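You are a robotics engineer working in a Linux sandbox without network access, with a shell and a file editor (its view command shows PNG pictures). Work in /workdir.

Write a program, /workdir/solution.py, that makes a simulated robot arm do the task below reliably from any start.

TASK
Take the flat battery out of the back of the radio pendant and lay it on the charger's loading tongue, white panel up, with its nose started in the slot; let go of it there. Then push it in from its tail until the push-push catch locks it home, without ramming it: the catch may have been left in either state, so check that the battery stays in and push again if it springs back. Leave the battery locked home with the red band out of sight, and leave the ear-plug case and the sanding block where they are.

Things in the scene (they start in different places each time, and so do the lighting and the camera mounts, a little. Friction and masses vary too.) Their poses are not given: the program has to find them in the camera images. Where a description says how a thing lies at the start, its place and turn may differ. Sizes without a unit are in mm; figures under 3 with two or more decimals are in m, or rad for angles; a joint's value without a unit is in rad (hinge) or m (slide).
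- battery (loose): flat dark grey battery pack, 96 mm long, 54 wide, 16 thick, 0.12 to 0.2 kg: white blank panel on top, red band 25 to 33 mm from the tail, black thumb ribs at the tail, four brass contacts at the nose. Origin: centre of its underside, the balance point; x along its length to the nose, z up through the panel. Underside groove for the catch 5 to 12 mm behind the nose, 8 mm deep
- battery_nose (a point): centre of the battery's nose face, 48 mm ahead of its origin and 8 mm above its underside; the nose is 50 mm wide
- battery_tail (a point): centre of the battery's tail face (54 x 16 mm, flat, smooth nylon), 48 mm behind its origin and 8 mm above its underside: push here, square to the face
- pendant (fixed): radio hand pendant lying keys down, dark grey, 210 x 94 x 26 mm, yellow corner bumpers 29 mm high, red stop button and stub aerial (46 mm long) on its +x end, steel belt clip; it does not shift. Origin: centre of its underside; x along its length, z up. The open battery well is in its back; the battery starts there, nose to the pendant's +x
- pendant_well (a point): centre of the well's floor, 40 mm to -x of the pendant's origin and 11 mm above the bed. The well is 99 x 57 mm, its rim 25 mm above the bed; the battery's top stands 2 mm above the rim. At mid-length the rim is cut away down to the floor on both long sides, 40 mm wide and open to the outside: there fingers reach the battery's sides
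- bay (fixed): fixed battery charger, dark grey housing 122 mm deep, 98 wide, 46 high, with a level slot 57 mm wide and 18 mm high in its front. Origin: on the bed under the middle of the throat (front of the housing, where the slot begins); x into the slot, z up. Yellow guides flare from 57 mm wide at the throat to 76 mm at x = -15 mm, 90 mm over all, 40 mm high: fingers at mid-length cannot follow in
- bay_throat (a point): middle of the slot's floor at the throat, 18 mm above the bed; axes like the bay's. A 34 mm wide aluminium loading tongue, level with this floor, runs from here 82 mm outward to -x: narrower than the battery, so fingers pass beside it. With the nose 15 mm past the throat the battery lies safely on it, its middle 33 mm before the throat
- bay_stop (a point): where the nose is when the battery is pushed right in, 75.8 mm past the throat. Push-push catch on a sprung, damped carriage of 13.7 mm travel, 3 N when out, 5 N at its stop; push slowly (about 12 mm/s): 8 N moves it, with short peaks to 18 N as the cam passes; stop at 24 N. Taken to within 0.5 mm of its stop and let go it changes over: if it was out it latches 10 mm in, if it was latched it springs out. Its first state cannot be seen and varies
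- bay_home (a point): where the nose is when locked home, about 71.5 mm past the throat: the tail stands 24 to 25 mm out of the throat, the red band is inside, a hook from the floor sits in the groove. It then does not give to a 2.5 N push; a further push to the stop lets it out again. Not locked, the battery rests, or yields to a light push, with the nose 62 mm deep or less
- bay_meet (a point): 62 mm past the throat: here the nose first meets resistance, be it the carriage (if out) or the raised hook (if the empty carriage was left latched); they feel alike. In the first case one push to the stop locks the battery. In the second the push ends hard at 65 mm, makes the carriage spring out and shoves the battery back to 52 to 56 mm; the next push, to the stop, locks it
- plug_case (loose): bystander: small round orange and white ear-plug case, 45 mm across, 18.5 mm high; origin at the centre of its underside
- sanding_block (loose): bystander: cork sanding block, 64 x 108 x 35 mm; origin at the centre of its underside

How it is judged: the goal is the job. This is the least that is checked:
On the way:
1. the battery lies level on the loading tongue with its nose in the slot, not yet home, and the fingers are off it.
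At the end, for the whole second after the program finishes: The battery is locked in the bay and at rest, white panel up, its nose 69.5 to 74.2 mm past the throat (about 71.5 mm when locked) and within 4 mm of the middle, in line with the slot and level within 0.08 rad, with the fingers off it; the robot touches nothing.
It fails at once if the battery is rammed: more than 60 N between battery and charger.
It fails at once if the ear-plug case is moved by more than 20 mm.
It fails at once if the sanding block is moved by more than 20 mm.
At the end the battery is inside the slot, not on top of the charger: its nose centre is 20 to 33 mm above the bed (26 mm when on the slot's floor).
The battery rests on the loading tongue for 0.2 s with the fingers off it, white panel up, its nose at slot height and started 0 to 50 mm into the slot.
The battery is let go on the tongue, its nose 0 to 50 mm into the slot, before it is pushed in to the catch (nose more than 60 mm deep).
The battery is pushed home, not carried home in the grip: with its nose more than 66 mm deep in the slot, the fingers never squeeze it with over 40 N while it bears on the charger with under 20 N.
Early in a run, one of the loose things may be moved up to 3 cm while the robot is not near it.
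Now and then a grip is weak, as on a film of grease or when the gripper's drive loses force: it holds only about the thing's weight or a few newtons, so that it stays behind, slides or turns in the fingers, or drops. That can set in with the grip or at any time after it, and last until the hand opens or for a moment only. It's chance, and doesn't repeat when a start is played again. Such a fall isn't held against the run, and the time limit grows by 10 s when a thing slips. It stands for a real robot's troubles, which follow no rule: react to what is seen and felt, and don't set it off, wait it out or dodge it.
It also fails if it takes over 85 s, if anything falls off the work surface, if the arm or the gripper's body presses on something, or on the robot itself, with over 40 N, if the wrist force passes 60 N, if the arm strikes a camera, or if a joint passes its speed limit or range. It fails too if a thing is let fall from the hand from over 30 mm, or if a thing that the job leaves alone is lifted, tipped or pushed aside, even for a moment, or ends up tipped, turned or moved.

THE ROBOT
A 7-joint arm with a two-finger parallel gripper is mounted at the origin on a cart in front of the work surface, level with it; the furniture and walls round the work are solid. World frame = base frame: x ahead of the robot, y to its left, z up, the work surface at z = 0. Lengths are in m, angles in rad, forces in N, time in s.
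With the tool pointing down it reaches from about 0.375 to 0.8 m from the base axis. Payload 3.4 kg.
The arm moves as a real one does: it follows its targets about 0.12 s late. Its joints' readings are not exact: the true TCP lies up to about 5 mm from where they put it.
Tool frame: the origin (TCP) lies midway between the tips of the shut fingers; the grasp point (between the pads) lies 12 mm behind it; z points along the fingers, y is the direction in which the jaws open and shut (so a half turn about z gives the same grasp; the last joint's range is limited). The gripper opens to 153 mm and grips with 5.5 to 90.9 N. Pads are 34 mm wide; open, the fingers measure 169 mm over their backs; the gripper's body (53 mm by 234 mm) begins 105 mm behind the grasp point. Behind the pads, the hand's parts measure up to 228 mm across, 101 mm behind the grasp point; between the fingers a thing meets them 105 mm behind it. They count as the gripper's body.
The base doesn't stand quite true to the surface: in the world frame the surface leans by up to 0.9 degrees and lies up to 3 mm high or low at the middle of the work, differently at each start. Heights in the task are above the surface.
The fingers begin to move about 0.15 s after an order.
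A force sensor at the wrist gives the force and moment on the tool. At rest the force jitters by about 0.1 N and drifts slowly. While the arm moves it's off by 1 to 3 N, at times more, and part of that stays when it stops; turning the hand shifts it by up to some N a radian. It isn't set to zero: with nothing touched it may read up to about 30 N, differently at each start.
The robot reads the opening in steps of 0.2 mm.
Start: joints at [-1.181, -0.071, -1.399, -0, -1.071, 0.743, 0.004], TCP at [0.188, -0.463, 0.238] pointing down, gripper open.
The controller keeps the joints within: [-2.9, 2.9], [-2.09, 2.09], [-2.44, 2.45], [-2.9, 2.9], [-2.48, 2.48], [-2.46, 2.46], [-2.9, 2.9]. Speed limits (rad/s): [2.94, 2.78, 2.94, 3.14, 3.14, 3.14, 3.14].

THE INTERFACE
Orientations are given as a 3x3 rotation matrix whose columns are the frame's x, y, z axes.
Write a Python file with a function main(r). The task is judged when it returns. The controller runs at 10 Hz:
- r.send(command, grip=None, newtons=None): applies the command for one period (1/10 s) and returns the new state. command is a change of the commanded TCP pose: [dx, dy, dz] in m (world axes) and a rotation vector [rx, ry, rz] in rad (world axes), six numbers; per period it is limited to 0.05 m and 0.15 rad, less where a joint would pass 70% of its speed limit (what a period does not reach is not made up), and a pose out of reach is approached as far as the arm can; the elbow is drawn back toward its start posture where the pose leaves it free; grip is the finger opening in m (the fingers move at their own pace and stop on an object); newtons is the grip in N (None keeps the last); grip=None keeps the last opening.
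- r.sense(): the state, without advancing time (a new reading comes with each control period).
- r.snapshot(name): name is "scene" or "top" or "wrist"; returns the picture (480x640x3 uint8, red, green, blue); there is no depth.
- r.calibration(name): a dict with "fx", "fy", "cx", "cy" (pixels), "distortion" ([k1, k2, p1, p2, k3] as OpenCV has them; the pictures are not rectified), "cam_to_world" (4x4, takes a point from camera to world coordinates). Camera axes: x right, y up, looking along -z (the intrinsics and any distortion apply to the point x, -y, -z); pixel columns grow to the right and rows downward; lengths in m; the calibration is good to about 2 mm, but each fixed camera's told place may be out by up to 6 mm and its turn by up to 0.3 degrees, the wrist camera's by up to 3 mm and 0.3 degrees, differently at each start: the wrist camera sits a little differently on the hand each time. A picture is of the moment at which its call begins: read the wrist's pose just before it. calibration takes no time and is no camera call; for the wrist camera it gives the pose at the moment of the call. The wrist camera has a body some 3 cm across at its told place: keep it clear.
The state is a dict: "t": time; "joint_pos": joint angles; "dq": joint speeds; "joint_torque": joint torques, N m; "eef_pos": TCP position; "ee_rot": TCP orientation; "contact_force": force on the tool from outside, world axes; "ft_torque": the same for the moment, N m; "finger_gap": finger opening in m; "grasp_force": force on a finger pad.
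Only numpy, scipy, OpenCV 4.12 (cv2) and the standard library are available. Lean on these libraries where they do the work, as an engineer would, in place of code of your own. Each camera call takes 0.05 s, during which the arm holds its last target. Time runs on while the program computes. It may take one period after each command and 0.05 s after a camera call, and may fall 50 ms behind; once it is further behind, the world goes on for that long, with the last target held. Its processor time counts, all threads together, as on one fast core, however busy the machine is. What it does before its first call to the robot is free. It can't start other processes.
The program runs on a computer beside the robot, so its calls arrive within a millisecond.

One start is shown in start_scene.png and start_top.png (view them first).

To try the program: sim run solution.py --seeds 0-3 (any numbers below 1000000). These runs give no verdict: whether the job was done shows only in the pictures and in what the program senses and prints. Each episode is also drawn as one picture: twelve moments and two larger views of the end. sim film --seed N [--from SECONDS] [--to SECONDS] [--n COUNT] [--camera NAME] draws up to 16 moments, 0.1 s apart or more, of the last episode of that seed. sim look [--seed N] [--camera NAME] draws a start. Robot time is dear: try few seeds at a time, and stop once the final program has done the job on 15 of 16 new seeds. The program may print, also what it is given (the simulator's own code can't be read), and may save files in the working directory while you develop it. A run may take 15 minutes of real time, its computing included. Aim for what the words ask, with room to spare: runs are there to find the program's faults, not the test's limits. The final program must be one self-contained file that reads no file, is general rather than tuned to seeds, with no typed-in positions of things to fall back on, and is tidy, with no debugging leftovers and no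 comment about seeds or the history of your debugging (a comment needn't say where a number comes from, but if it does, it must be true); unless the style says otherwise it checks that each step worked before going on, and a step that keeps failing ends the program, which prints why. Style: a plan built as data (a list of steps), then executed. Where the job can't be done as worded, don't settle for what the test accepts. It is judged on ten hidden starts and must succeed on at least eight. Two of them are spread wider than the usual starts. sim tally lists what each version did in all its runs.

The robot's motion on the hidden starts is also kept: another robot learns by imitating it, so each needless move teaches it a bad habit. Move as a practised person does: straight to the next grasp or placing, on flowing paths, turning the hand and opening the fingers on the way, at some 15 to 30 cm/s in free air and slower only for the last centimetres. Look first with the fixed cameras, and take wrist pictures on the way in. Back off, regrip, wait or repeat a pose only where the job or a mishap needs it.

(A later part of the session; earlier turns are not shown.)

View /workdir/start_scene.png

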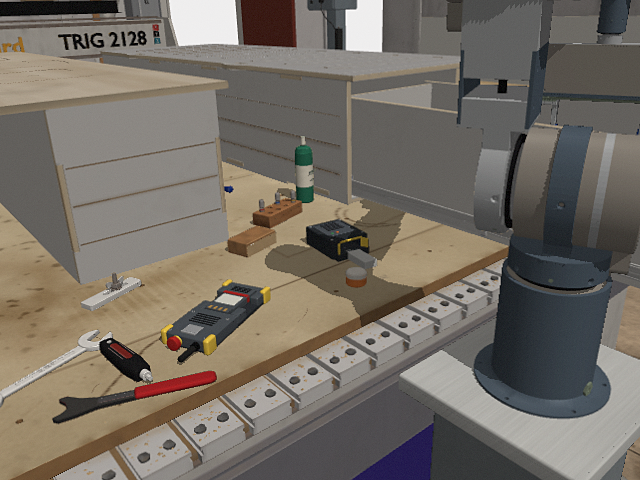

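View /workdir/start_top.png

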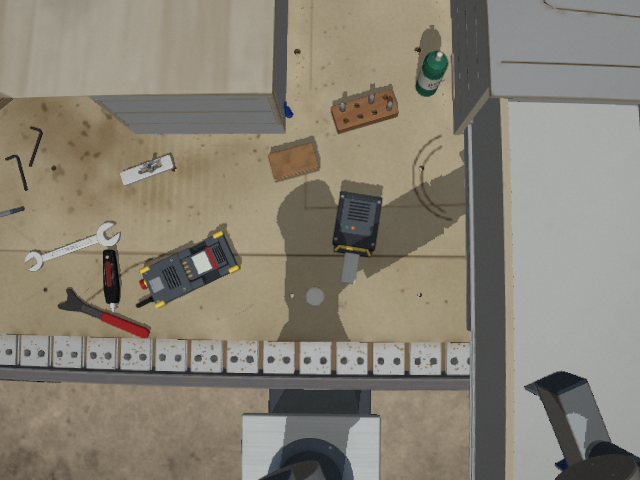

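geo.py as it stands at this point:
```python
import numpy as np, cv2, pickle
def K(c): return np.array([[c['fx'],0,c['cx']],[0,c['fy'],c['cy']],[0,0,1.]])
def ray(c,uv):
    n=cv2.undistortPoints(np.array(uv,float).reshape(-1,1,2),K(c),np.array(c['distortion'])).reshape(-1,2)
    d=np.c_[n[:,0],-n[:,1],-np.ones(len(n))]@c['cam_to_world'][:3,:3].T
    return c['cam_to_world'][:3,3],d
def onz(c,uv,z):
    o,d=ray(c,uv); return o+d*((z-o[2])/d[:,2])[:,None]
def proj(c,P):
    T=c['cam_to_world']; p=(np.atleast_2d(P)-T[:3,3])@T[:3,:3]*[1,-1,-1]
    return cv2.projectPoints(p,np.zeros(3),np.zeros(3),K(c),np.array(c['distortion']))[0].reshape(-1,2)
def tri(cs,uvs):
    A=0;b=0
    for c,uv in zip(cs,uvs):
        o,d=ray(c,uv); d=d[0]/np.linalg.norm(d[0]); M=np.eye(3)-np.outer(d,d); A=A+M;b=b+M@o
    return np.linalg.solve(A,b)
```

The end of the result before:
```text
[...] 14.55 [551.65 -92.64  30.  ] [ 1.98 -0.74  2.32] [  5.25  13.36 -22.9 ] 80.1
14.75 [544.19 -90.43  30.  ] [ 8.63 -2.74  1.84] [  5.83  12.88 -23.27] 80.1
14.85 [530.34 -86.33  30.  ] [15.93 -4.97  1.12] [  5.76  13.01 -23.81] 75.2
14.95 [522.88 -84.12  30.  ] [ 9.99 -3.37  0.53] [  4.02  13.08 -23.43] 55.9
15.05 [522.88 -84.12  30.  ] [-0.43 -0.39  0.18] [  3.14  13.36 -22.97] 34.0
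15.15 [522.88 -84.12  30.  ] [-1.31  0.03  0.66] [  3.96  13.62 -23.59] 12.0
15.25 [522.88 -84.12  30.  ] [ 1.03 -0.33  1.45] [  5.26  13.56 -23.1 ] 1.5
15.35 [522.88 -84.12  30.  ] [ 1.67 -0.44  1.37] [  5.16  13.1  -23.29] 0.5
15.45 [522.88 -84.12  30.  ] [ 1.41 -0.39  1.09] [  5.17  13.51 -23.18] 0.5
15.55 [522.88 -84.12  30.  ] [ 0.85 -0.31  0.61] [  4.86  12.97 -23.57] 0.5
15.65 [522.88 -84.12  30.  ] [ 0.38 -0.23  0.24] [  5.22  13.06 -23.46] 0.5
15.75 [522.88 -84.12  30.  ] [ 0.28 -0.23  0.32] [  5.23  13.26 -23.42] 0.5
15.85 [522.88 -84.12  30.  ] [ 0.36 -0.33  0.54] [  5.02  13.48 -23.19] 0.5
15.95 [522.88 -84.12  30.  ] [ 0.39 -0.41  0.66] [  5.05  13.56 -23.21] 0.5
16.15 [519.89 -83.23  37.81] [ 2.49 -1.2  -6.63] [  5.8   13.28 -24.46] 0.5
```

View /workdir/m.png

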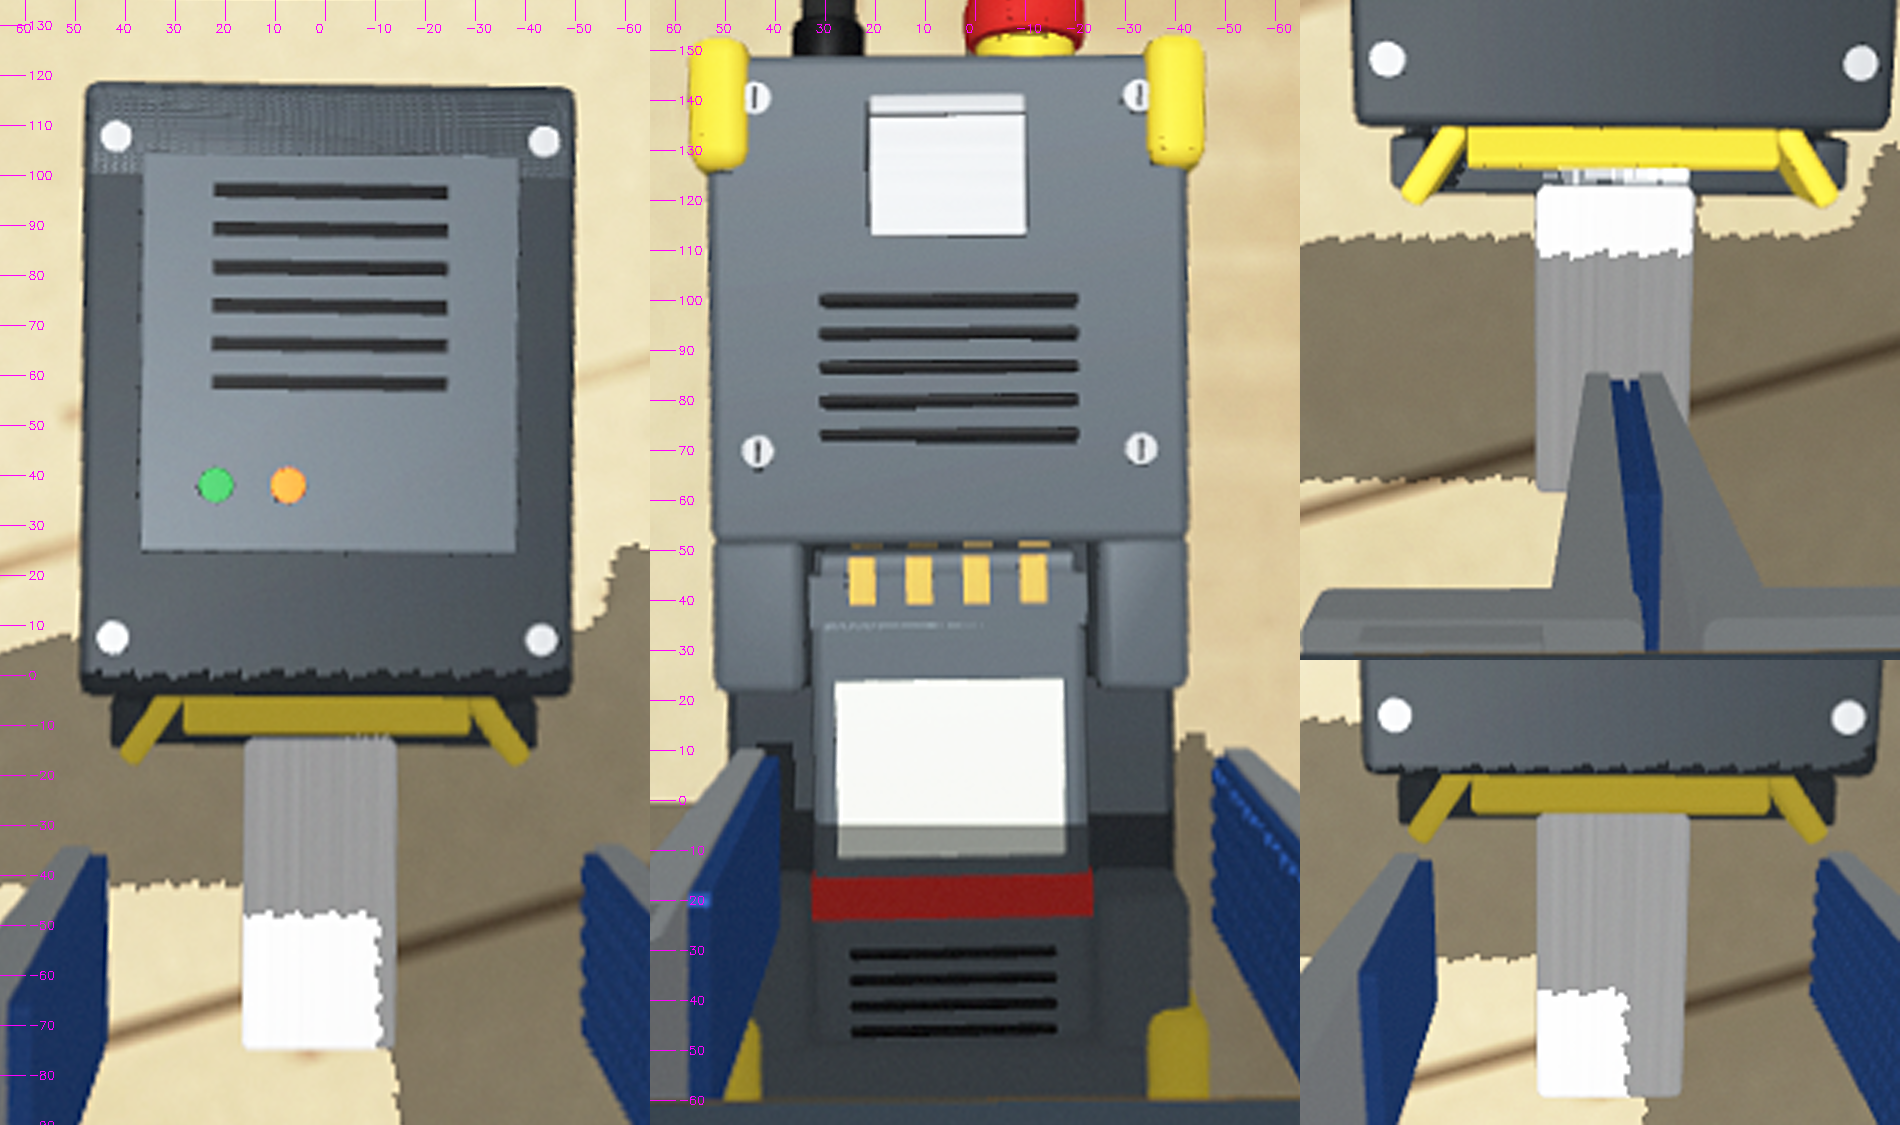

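```bash
cd /workdir; python3 -c "
from geo import *
L,log=pickle.load(open('d/probe0.pkl','rb'))
W={x[0]:x for x in L if x[1]=='wrist'}
o=pickle.load(open('d/start_4477485.pkl','rb'))
z=lambda im,u:cv2.resize(im[245:355,u:u+70,::-1],None,fx=7,fy=7,interpolation=cv2.INTER_NEAREST)
cv2.imwrite('m.png',np.hstack([z(o['wrist'][1],150),z(o['wrist'][1],440),z(W['b15'][4],220),z(W['b15'][4],380)]))
"
```

View /workdir/m.png

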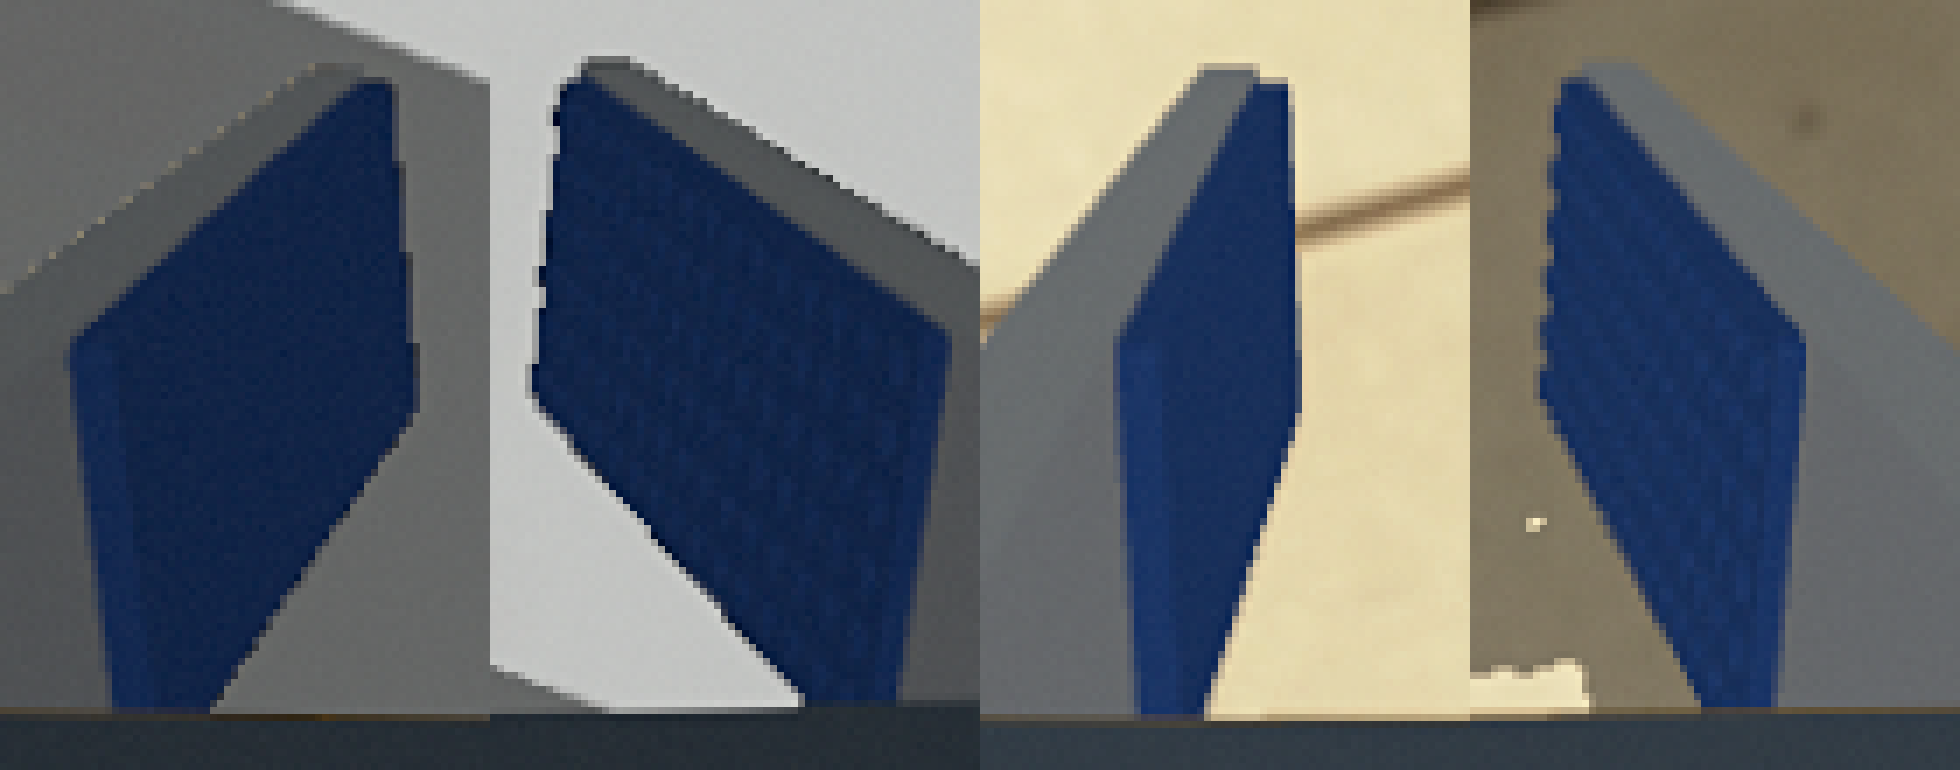

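```bash
cd /workdir; python3 -c "
from geo import *
from scipy.optimize import least_squares
np.set_printoptions(precision=2,suppress=True,linewidth=200)
L,log=pickle.load(open('d/probe0.pkl','rb'))
o=pickle.load(open('d/start_4477485.pkl','rb'))
T=np.eye(4);T[:3,:3]=o['s']['ee_rot'];T[:3,3]=o['s']['eef_pos']
c=dict(o['wrist'][0]);c['cam_to_world']=np.linalg.inv(T)@c['cam_to_world']
def px(k,u,v): return np.array([[150,440,220,380][k]+(u-490*k)/7-.5,245+v/7-.5])
F={'tipfront_in':[(392,78),(558,78),(1290,80),(1560,78)],'tipback_in':[(419,412),(530,398),(1302,416),(1539,400)],'topfront_out':[(68,345),(952,335),(1114,342),(1808,338)],'tipfront_out':[(362,78),(588,76),(1258,80),(1586,78)],'metal_in':[(362,63),(582,58),(1258,64),(1584,62)],'metal_out':[(320,63),(630,58),(1204,64),(1634,62)]}
for n,p in F.items():
    f=lambda q:np.concatenate([proj(c,np.array([q[0],q[3]+s*(g/2+q[1]),q[2]])/1e3)[0]-px(k,*p[k]) for k,(s,g) in enumerate([(1,152.9),(-1,152.9),(1,80.1),(-1,80.1)])])
    r=least_squares(f,[0,0,0,0.]);print(n,r.x,r.fun)
"
```

```text
tipfront_in [-13.65   0.12  -1.46  -2.02] [ 0.24  0.06  0.24 -0.02 -0.24 -0.14 -0.24  0.1 ]
tipback_in [17.39 -0.23 -2.88 -2.04] [-0.03 -0.83 -0.03  0.92  0.04 -1.12  0.04  1.04]
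topfront_out [-13.98   2.71 -62.78  -1.97] [ 0.1  -0.81  0.1   0.18 -0.09  0.14 -0.09  0.48]
tipfront_out [-13.91   2.57  -2.21  -1.87] [ 0.02 -0.01  0.02  0.19 -0.02 -0.21 -0.02  0.03]
metal_in [-15.02   2.69  -0.84  -1.73] [ 0.17 -0.18  0.17  0.45 -0.16 -0.25 -0.16 -0.01]
metal_out [-14.09   8.11   2.37  -1.93] [-0.2  -0.19 -0.2   0.44  0.2  -0.25  0.2  -0.01]
```

```bash
cd /workdir; mkdir -p looks; for s in $(seq 1 12); do cp pics/look_$s.png looks/top_$s.png; done; for s in $(seq 13 72); do f=$(sim look --seed $s --camera top | sed 's/picture: //'); mv $f looks/top_$s.png; done; ls looks | wc -l
cat > p1_vision.py <<'E'
"""Move the battery from the radio pendant to the charger and push it in until it locks.

The top camera finds both fixtures roughly; wrist pictures taken on the way in fix them
to a fraction of a millimetre; the wrist force finds the tongue and the catch's stop.
Lengths are in metres and poses are 4x4 matrices, unless a comment says otherwise.
"""
from collections import Counter, namedtuple

import cv2
import numpy as np
from scipy.optimize import least_squares
from scipy.spatial.transform import Rotation

cv2.setNumThreads(1)
MM = 1e-3


# ---------------------------------------------------------------- poses

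def pose(x=0.0, y=0.0, z=0.0, yaw=0.0, pitch=0.0, roll=0.0):
    T = np.eye(4)
    T[:3, :3] = Rotation.from_euler("ZYX", [yaw, pitch, roll]).as_matrix()
    T[:3, 3] = x, y, z
    return T


def coords(T):
    """The inverse of pose(): x, y, z, yaw, pitch, roll."""
    return np.r_[T[:3, 3], Rotation.from_matrix(T[:3, :3]).as_euler("ZYX")]


def relative(frame, T):
    return np.linalg.inv(frame) @ T


def transform(T, points):
    return points @ T[:3, :3].T + T[:3, 3]


# ---------------------------------------------------------------- what things look like

BENCH, HOUSING, PLATE, BLACK = (170, 155, 115), (62, 66, 72), (85, 92, 100), (25, 25, 25)
WHITE, METAL, YELLOW, RED, BRASS = (215, 215, 210), (195, 195, 198), (200, 180, 50), (185, 40, 35), (200, 165, 80)

# Colour directions along which a patch stands out from its surroundings.
LIGHTER, DARKER = (0.33, 0.33, 0.33), (-0.33, -0.33, -0.33)
REDDER, YELLOWER, BLUER = (1.0, -0.5, -0.5), (0.5, 0.5, -1.0), (-1.0, 0.0, 1.0)

# A level rectangle on a thing, in mm. Its `sides` (front, back, left, right) serve as edges.
Patch = namedtuple("Patch", "x0 x1 y0 y1 z colour contrast sides", defaults=(None, "fblr"))


class Model:
    """A thing's appearance: patches for the search, points on their edges for the fit."""

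    def __init__(self, patches=(), edges=(), plane=0.0, margin=0.0):
        self.patches, self.plane, self.margin = patches, plane * MM, margin * MM
        edges = list(edges)
        for p in patches:
            if p.contrast:
                ring = [(p.x1, p.y0, p.z), (p.x1, p.y1, p.z), (p.x0, p.y1, p.z), (p.x0, p.y0, p.z)]
                edges += [(ring[i], ring[(i + 1) % 4], p.contrast)
                          for i, side in enumerate("flbr") if side in p.sides]
        points, tangents, contrasts = [], [], []
        for a, b, contrast in edges:    # seen from the camera, the patch lies left of a -> b
            a, b = np.array(a) * MM, np.array(b) * MM
            length = np.linalg.norm(b - a)
            count = max(1, round(length / (7 * MM)))
            for share in (np.arange(count) + 0.5) / count:
                points.append(a + share * (b - a))
                tangents.append((b - a) / length)
                contrasts.append(contrast)
        self.points, self.tangents, self.contrasts = map(np.array, (points, tangents, contrasts))


def battery_patches(dx=0.0, dz=0.0):
    patches = [Patch(-48, 48, -27, 27, 16, PLATE),
               Patch(-11, 23.5, -22.5, 22.5, 16, WHITE, LIGHTER),
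               Patch(-23, -15, -27, 27, 16, RED, REDDER)]
    patches += [Patch(38, 47.5, y - 2.7, y + 2.7, 16, BRASS, YELLOWER, "blr") for y in (-16.7, -5.6, 5.6, 16.7)]
    patches += [Patch(x - 1, x + 1, -20, 20, 16, BLACK, DARKER, "fb") for x in (-29.5, -34.5, -39.5, -44.5)]
    return [p._replace(x0=p.x0 + dx, x1=p.x1 + dx, z=p.z + dz) for p in patches]


def pendant_patches():
    patches = [Patch(-105, 105, -47, 47, 26, PLATE), Patch(105, 151, 18, 30, 13, BLACK),
               Patch(108, 122, -27, -3, 20, RED), Patch(71, 98, -15, 15, 29, METAL),
               Patch(-60, -20, -47, 47, 11, HOUSING)]
    patches += [Patch(x - 13, x + 13, y - 5, y + 5, 29, YELLOW) for x in (-95, 95) for y in (-45, 45)]
    patches += [Patch(x - 1.4, x + 1.4, -25, 25, 26, BLACK) for x in np.linspace(31, 58, 5)]
    return patches + battery_patches(dx=-40, dz=11)


def bay_patches():
    patches = [Patch(-12, 0, -45, 45, 16, BLACK),
               Patch(-82, -12, -17, 17, 18, METAL),
               Patch(-8, 0, -29, 29, 42, YELLOW, YELLOWER, "f"),
               Patch(-14, -2, 31, 39, 40, YELLOW), Patch(-14, -2, -39, -31, 40, YELLOW),
               Patch(0, 122, -49, 49, 46, HOUSING),
               Patch(29, 108, -37.5, 37.5, 46.3, PLATE, LIGHTER, "blr")]
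    patches += [Patch(x - 1.4, x + 1.4, -23.5, 23.5, 46.5, BLACK, DARKER) for x in np.linspace(62.3, 100.7, 6)]
    patches += [Patch(x - 3.1, x + 3.1, y - 3.1, y + 3.1, 46.5, WHITE, LIGHTER)
                for x in (11.2, 111.2) for y in (-42.8, 42.8)]
    return patches


def pads_model(gap):
    """The outline of the two blue finger pads, in the hand's frame."""
    edges = []
    for side in (1, -1):
        inner, outer = side * gap / MM / 2, side * (gap / MM / 2 + 2.6)
        for a, b in [((15.7, inner, 1.5), (-15.7, inner, 1.5)), ((-15.7, inner, 1.5), (-15.7, inner, 22)),
                     ((15.7, outer, 62), (15.7, outer, 1.5)), ((-5, outer, 62), (15.7, outer, 62))]:
            edges.append((b, a, BLUER) if side > 0 else (a, b, BLUER))
    return Model(edges=edges)


BATTERY = Model(battery_patches(), plane=16)
PENDANT = Model(pendant_patches(), plane=26, margin=8)
BAY = Model(bay_patches(), plane=46, margin=8)


# ---------------------------------------------------------------- finding them in a picture

class View:
    """An undistorted picture together with the camera's pose."""

    def __init__(self, image, calibration, camera):
        self.K = np.array([[calibration["fx"], 0, calibration["cx"]],
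                           [0, calibration["fy"], calibration["cy"]], [0, 0, 1]])
        self.image = cv2.undistort(image, self.K, np.asarray(calibration["distortion"], float)).astype(np.float32)
        self.eye = camera[:3, 3]
        self.P = self.K @ np.diag([1, -1, -1]) @ np.linalg.inv(camera)[:3]

    def project(self, T, points):
        h = transform(T, points) @ self.P[:, :3].T + self.P[:, 3]
        return h[:, :2] / h[:, 2:]

    def search(self, model, guess, reach, turns, cell):
        """Best template match within `reach` of the guess, over the given turns: (pose, score)."""
        def features(rgb):      # colour ratios count for more than brightness, which shadows change
            return cv2.transform(cv2.log(rgb + 12), np.array([[1, 0, -1], [1, -1, 0], [0.2, 0.2, 0.2]]))

        x, y, z, yaw = coords(guess)[:4]
        eye = transform(np.linalg.inv(pose(x, y, z, yaw)), self.eye) * (reach < 0.1, reach < 0.1, 1)
        boxes = []
        for p in model.patches:     # each patch where the camera sees it on the model's plane
            box = np.array([[p.x0, p.y0], [p.x1, p.y1]]) * MM
            boxes.append(eye[:2] + (box - eye[:2]) * (eye[2] - model.plane) / (eye[2] - p.z * MM))
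        low = np.min(boxes, axis=(0, 1)) - model.margin
        size = np.round((np.max(boxes, axis=(0, 1)) + model.margin - low) / cell).astype(int)
        fine = np.full((size[1] * 4, size[0] * 4, 3), BENCH, np.float32)
        for p, box in zip(model.patches, boxes):
            (u0, v0), (u1, v1) = np.round((box - low) / cell * 4).astype(int)
            fine[v0:v1, u0:u1] = p.colour
        template = features(cv2.resize(fine, tuple(size), interpolation=cv2.INTER_AREA))

        slack = int(reach / cell)
        first = low + (0.5 - slack) * cell
        grid = np.array([[cell, 0, first[0]], [0, cell, first[1]], [0, 0, model.plane], [0, 0, 1]])
        image = features(cv2.GaussianBlur(self.image, (0, 0), 0.4 * cell * self.K[0, 0] / eye[2]))
        best = guess, -1.0
        for turn in turns:
            frame = pose(x, y, z, yaw + turn)
            plan = cv2.warpPerspective(image, self.P @ frame @ grid, tuple(size + 2 * slack),
                                       flags=cv2.INTER_LINEAR | cv2.WARP_INVERSE_MAP, borderMode=cv2.BORDER_REPLICATE)
            _, score, _, (u, v) = cv2.minMaxLoc(cv2.matchTemplate(plan, template, cv2.TM_CCOEFF_NORMED))
            if score > best[1]:
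                best = frame @ pose((u - slack) * cell, (v - slack) * cell), score
        return best

    def edges(self, model, T, span):
        """For each model point the strongest edge within `span` pixels: place, normal, strength."""
        centres = self.project(T, model.points)
        along = self.project(T, model.points + model.tangents * MM) - centres
        normals = np.c_[along[:, 1], -along[:, 0]] / np.linalg.norm(along, axis=1, keepdims=True)
        offsets = np.arange(-span - 1.5, span + 1.6, 0.5)
        probes = centres[:, None] + offsets[:, None] * normals[:, None]
        rgb = cv2.remap(self.image, probes.astype(np.float32), None, cv2.INTER_LINEAR, borderMode=cv2.BORDER_REPLICATE)
        level = np.einsum("nkc,nc->nk", rgb, model.contrasts)
        rise = level[:, 4:] + level[:, 3:-1] - level[:, 1:-3] - level[:, :-4]
        offsets, rows = offsets[2:-2], np.arange(len(centres))
        peak = 1 + np.argmax((rise * np.exp(-0.5 * (offsets / span) ** 2))[:, 1:-1], axis=1)
        before, at, after = (rise[rows, peak + k] for k in (-1, 0, 1))
        shift = np.clip(0.5 * (after - before) / np.maximum(2 * at - before - after, 1e-6), -1, 1)
        strength = at / (2 * rgb[rows, peak + 2].mean(axis=1) + 20)
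        return centres + (offsets[peak] + 0.5 * shift)[:, None] * normals, normals, strength

    def fit(self, model, guess, tilt=0.005, spans=(4, 2.5, 1.5)):
        """Fit the model's edges to the picture's, `tilt` being the doubt about the guess's
        pitch and roll: (pose, share of the edge points that were found in their places)."""
        doubt = np.array([0.01, 0.01, 0.01, 0.1, tilt, tilt])
        change = np.zeros(6)
        for span in spans:
            found, normals, strength = self.edges(model, guess @ pose(*change * doubt), span)
            seen = strength > 0.1

            def misses(c):
                return ((self.project(guess @ pose(*c * doubt), model.points) - found) * normals).sum(axis=1)[seen]

            def residuals(c):
                m = misses(c) / (0.3 * span)
                return np.r_[np.sign(m) * np.sqrt(np.log1p(m * m)), 2 * c]

            change = least_squares(residuals, change, method="lm", max_nfev=35, xtol=1e-3).x
        return guess @ pose(*change * doubt), np.sum(np.abs(misses(change)) < 0.7) / len(seen)

E
cat > t_top.py <<'E'
from p1_vision import *
import pickle,time,sys
o=pickle.load(open('d/start_4477485.pkl','rb'));c=o['top'][0]
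tiles=[];R=[]
for s in range(1,73):
    im=cv2.imread('looks/top_%d.png'%s)[:,:,::-1].copy()
    t=time.process_time();v=View(im,c,c['cam_to_world']);out=[]
    vis=v.image.astype('u1')[:,:,::-1].copy()
    for m in (PENDANT,BAY):
        T,s0=v.search(m,pose(.55,0),.45,np.radians(np.arange(0,360,10)),.005)
        T,s1=v.search(m,T,.02,np.radians(np.arange(-8,9,2)),.002)
        out+=[*coords(T)[:2],np.degrees(coords(T)[3]),s0,s1]
        for p in m.patches[:7]:
            cv2.polylines(vis,[np.int32(v.project(T,np.array([(p.x0,p.y0,p.z),(p.x1,p.y0,p.z),(p.x1,p.y1,p.z),(p.x0,p.y1,p.z)])*MM)*16)],True,(255,0,255),1,cv2.LINE_AA,4)
    print(s,np.round(out,3).tolist(),'%.2f'%(time.process_time()-t));R.append(out)
    tiles.append(cv2.resize(vis[130:350,100:500],None,fx=.6,fy=.6,interpolation=cv2.INTER_AREA))
print(np.min(R,0),np.max(R,0))
cv2.imwrite('m.png',np.vstack([np.hstack(tiles[i:i+8]) for i in range(0,72,8)]))
E
python3 t_top.py
```

View /workdir/m.png

```text
72
1 [0.648, -0.063, 86.0, 0.792, 0.894, 0.532, 0.201, 4.0, 0.824, 0.856] 3.86
2 [0.478, 0.13, 84.0, 0.723, 0.871, 0.602, -0.27, -14.0, 0.794, 0.817] 3.99
3 [0.649, 0.105, 62.0, 0.839, 0.899, 0.575, -0.212, 2.0, 0.893, 0.826] 3.97
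4 [0.564, -0.168, 98.0, 0.878, 0.904, 0.467, 0.174, -8.0, 0.807, 0.823] 2.56
5 [0.609, -0.151, 52.0, 0.827, 0.823, 0.496, 0.251, -8.0, 0.791, 0.798] 2.55
6 [0.59, 0.3, 86.0, 0.706, 0.86, 0.618, -0.06, -6.0, 0.835, 0.85] 2.93
7 [0.474, 0.192, 96.0, 0.789, 0.89, 0.578, -0.276, 10.0, 0.742, 0.671] 2.57
8 [0.481, 0.15, 64.0, 0.755, 0.886, 0.554, -0.128, 12.0, 0.884, 0.838] 2.56
9 [0.53, -0.087, 102.0, 0.855, 0.858, 0.518, 0.179, 8.0, 0.884, 0.81] 2.57
10 [0.651, 0.211, 96.0, 0.8, 0.881, 0.549, -0.249, -10.0, 0.819, 0.771] 3.69
11 [0.445, 0.268, 64.0, 0.794, 0.885, 0.485, -0.207, -16.0, 0.873, 0.855] 4.00
12 [0.629, 0.186, 66.0, 0.763, 0.877, 0.554, -0.034, -14.0, 0.882, 0.854] 3.38
13 [0.526, -0.111, 66.0, 0.827, 0.89, 0.498, 0.164, -8.0, 0.856, 0.853] 2.53
14 [0.56, -0.117, 90.0, 0.891, 0.896, 0.479, 0.115, 14.0, 0.852, 0.882] 2.48
15 [0.504, 0.127, 64.0, 0.704, 0.909, 0.554, -0.219, -14.0, 0.802, 0.841] 2.60
16 [0.633, -0.205, 86.0, 0.722, 0.842, 0.626, 0.176, -6.0, 0.806, 0.806] 2.42
17 [0.579, 0.12, 96.0, 0.771, 0.896, 0.517, -0.243, -4.0, 0.84, 0.849] 2.41
18 [0.567, -0.068, 94.0, 0.743, 0.871, 0.509, 0.237, -16.0, 0.8, 0.783] 3.00
19 [0.59, -0.3, 102.0, 0.608, 0.609, 0.563, 0.235, 2.0, 0.826, 0.819] 3.31
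20 [0.488, 0.218, 90.0, 0.853, 0.867, 0.597, -0.268, 8.0, 0.764, 0.715] 3.39
21 [0.614, 0.24, 68.0, 0.822, 0.873, 0.561, -0.212, -14.0, 0.79, 0.83] 4.00
22 [0.483, -0.14, 124.0, 0.766, 0.862, 0.602, 0.203, 4.0, 0.77, 0.792] 3.12
23 [0.625, 0.324, 78.0, 0.86, 0.888, 0.547, -0.212, -14.0, 0.81, 0.831] 2.66
24 [0.519, -0.251, 42.0, 0.819, 0.859, 0.66, 0.113, 0.0, 0.828, 0.813] 3.14
25 [0.585, 0.115, 66.0, 0.766, 0.877, 0.613, -0.074, -18.0, 0.861, 0.826] 3.97
26 [0.476, 0.232, 86.0, 0.796, 0.87, 0.62, -0.186, 8.0, 0.873, 0.856] 4.31
27 [0.509, -0.077, 66.0, 0.7, 0.84, 0.51, 0.22, -8.0, 0.851, 0.83] 3.32
28 [0.64, 0.301, 132.0, 0.798, 0.863, 0.557, -0.26, -10.0, 0.787, 0.757] 3.23
29 [0.536, -0.145, 48.0, 0.881, 0.885, 0.513, 0.072, 2.0, 0.867, 0.896] 2.49
30 [0.545, 0.174, 54.0, 0.711, 0.866, 0.502, -0.255, 2.0, 0.816, 0.799] 2.59
31 [0.623, -0.085, 112.0, 0.831, 0.817, 0.478, 0.314, -6.0, 0.763, 0.75] 2.72
32 [0.639, -0.073, 116.0, 0.739, 0.88, 0.516, 0.267, -6.0, 0.789, 0.777] 2.65
33 [0.515, -0.22, 86.0, 0.798, 0.865, 0.596, 0.213, -8.0, 0.82, 0.786] 2.68
34 [0.594, 0.214, 100.0, 0.897, 0.895, 0.562, -0.125, 8.0, 0.853, 0.832] 3.23
35 [0.642, -0.2, 90.0, 0.892, 0.886, 0.586, 0.237, 14.0, 0.78, 0.766] 2.83
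36 [0.507, 0.207, 92.0, 0.858, 0.883, 0.53, -0.21, -2.0, 0.858, 0.834] 2.66
37 [0.475, -0.211, 48.0, 0.905, 0.885, 0.566, 0.244, 4.0, 0.776, 0.75] 2.81
38 [0.497, 0.285, 72.0, 0.864, 0.883, 0.573, -0.176, -14.0, 0.82, 0.862] 2.83
39 [0.545, -0.099, 60.0, 0.903, 0.891, 0.643, 0.141, -6.0, 0.822, 0.813] 2.71
40 [0.546, -0.208, 62.0, 0.822, 0.897, 0.518, 0.147, -16.0, 0.841, 0.83] 2.59
41 [0.583, 0.148, 100.0, 0.883, 0.891, 0.54, -0.06, 12.0, 0.91, 0.841] 2.70
42 [0.463, -0.168, 100.0, 0.922, 0.887, 0.462, 0.075, 2.0, 0.879, 0.864] 2.83
43 [0.469, 0.154, 82.0, 0.805, 0.895, 0.526, -0.24, 14.0, 0.818, 0.802] 3.17
44 [0.607, 0.201, 68.0, 0.857, 0.892, 0.51, -0.081, 18.0, 0.88, 0.874] 2.80
45 [0.601, 0.27, 98.0, 0.816, 0.872, 0.588, -0.226, 12.0, 0.849, 0.835] 2.49
46 [0.633, 0.135, 42.0, 0.909, 0.907, 0.629, -0.165, 18.0, 0.829, 0.837] 2.68
47 [0.574, 0.267, 140.0, 0.847, 0.875, 0.655, -0.067, -12.0, 0.895, 0.845] 2.54
48 [0.549, 0.165, 104.0, 0.738, 0.87, 0.481, -0.139, 8.0, 0.891, 0.851] 2.88
49 [0.469, 0.066, 118.0, 0.895, 0.897, 0.61, -0.187, 4.0, 0.858, 0.821] 2.60
50 [0.469, 0.176, 74.0, 0.702, 0.877, 0.567, -0.076, 6.0, 0.823, 0.842] 2.59
51 [0.646, -0.127, 120.0, 0.91, 0.89, 0.485, 0.252, -12.0, 0.778, 0.751] 2.63
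52 [0.554, -0.158, 56.0, 0.802, 0.868, 0.604, 0.252, -18.0, 0.821, 0.806] 2.81
53 [0.701, -0.204, 68.0, 0.878, 0.865, 0.522, 0.151, 6.0, 0.859, 0.833] 2.67
54 [0.602, -0.233, 44.0, 0.751, 0.786, 0.45, 0.095, 2.0, 0.883, 0.862] 2.72
55 [0.583, 0.313, 106.0, 0.743, 0.856, 0.607, -0.233, -4.0, 0.78, 0.789] 3.01
56 [0.561, 0.294, 74.0, 0.773, 0.895, 0.623, -0.124, 10.0, 0.879, 0.846] 2.69
57 [0.654, 0.147, 84.0, 0.768, 0.884, 0.508, -0.137, -6.0, 0.856, 0.865] 2.62
58 [0.543, -0.127, 86.0, 0.761, 0.868, 0.589, 0.219, -10.0, 0.876, 0.827] 2.55
59 [0.477, -0.172, 128.0, 0.837, 0.868, 0.45, 0.182, -4.0, 0.862, 0.83] 2.68
60 [0.513, -0.287, 90.0, 0.765, 0.807, 0.633, 0.085, 16.0, 0.833, 0.826] 2.60
61 [0.676, -0.225, 68.0, 0.871, 0.875, 0.519, 0.036, -6.0, 0.869, 0.856] 2.66
62 [0.568, 0.208, 82.0, 0.845, 0.902, 0.568, -0.189, -12.0, 0.886, 0.851] 2.51
63 [0.612, -0.1, 78.0, 0.823, 0.827, 0.473, 0.25, 0.0, 0.863, 0.839] 2.54
64 [0.546, -0.115, 86.0, 0.745, 0.878, 0.581, 0.237, 14.0, 0.78, 0.734] 3.30
65 [0.5, -0.092, 92.0, 0.806, 0.886, 0.611, 0.114, -8.0, 0.875, 0.837] 2.70
66 [0.582, 0.278, 102.0, 0.787, 0.862, 0.557, -0.144, 6.0, 0.804, 0.839] 3.21
67 [0.504, -0.281, 66.0, 0.752, 0.784, 0.539, 0.207, -8.0, 0.795, 0.773] 2.71
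68 [0.575, 0.218, 88.0, 0.829, 0.871, 0.602, -0.119, 4.0, 0.82, 0.828] 2.70
69 [0.607, 0.193, 90.0, 0.884, 0.865, 0.635, -0.082, 2.0, 0.892, 0.83] 2.77
70 [0.57, 0.217, 44.0, 0.778, 0.899, 0.542, -0.077, 16.0, 0.83, 0.835] 2.94
71 [0.569, 0.177, 58.0, 0.846, 0.891, 0.52, -0.134, 4.0, 0.826, 0.836] 2.99
72 [0.655, -0.137, 92.0, 0.789, 0.873, 0.43, 0.287, -16.0, 0.811, 0.835] 2.67
[  0.44514428  -0.29958752  42.           0.60812134   0.6088866
   0.42959578  -0.27626471 -18.           0.7424348    0.67051327] [  0.701307     0.32388571 140.           0.92229879   0.9090274
   0.66         0.31418714  18.           0.91002446   0.8958624 ]
```

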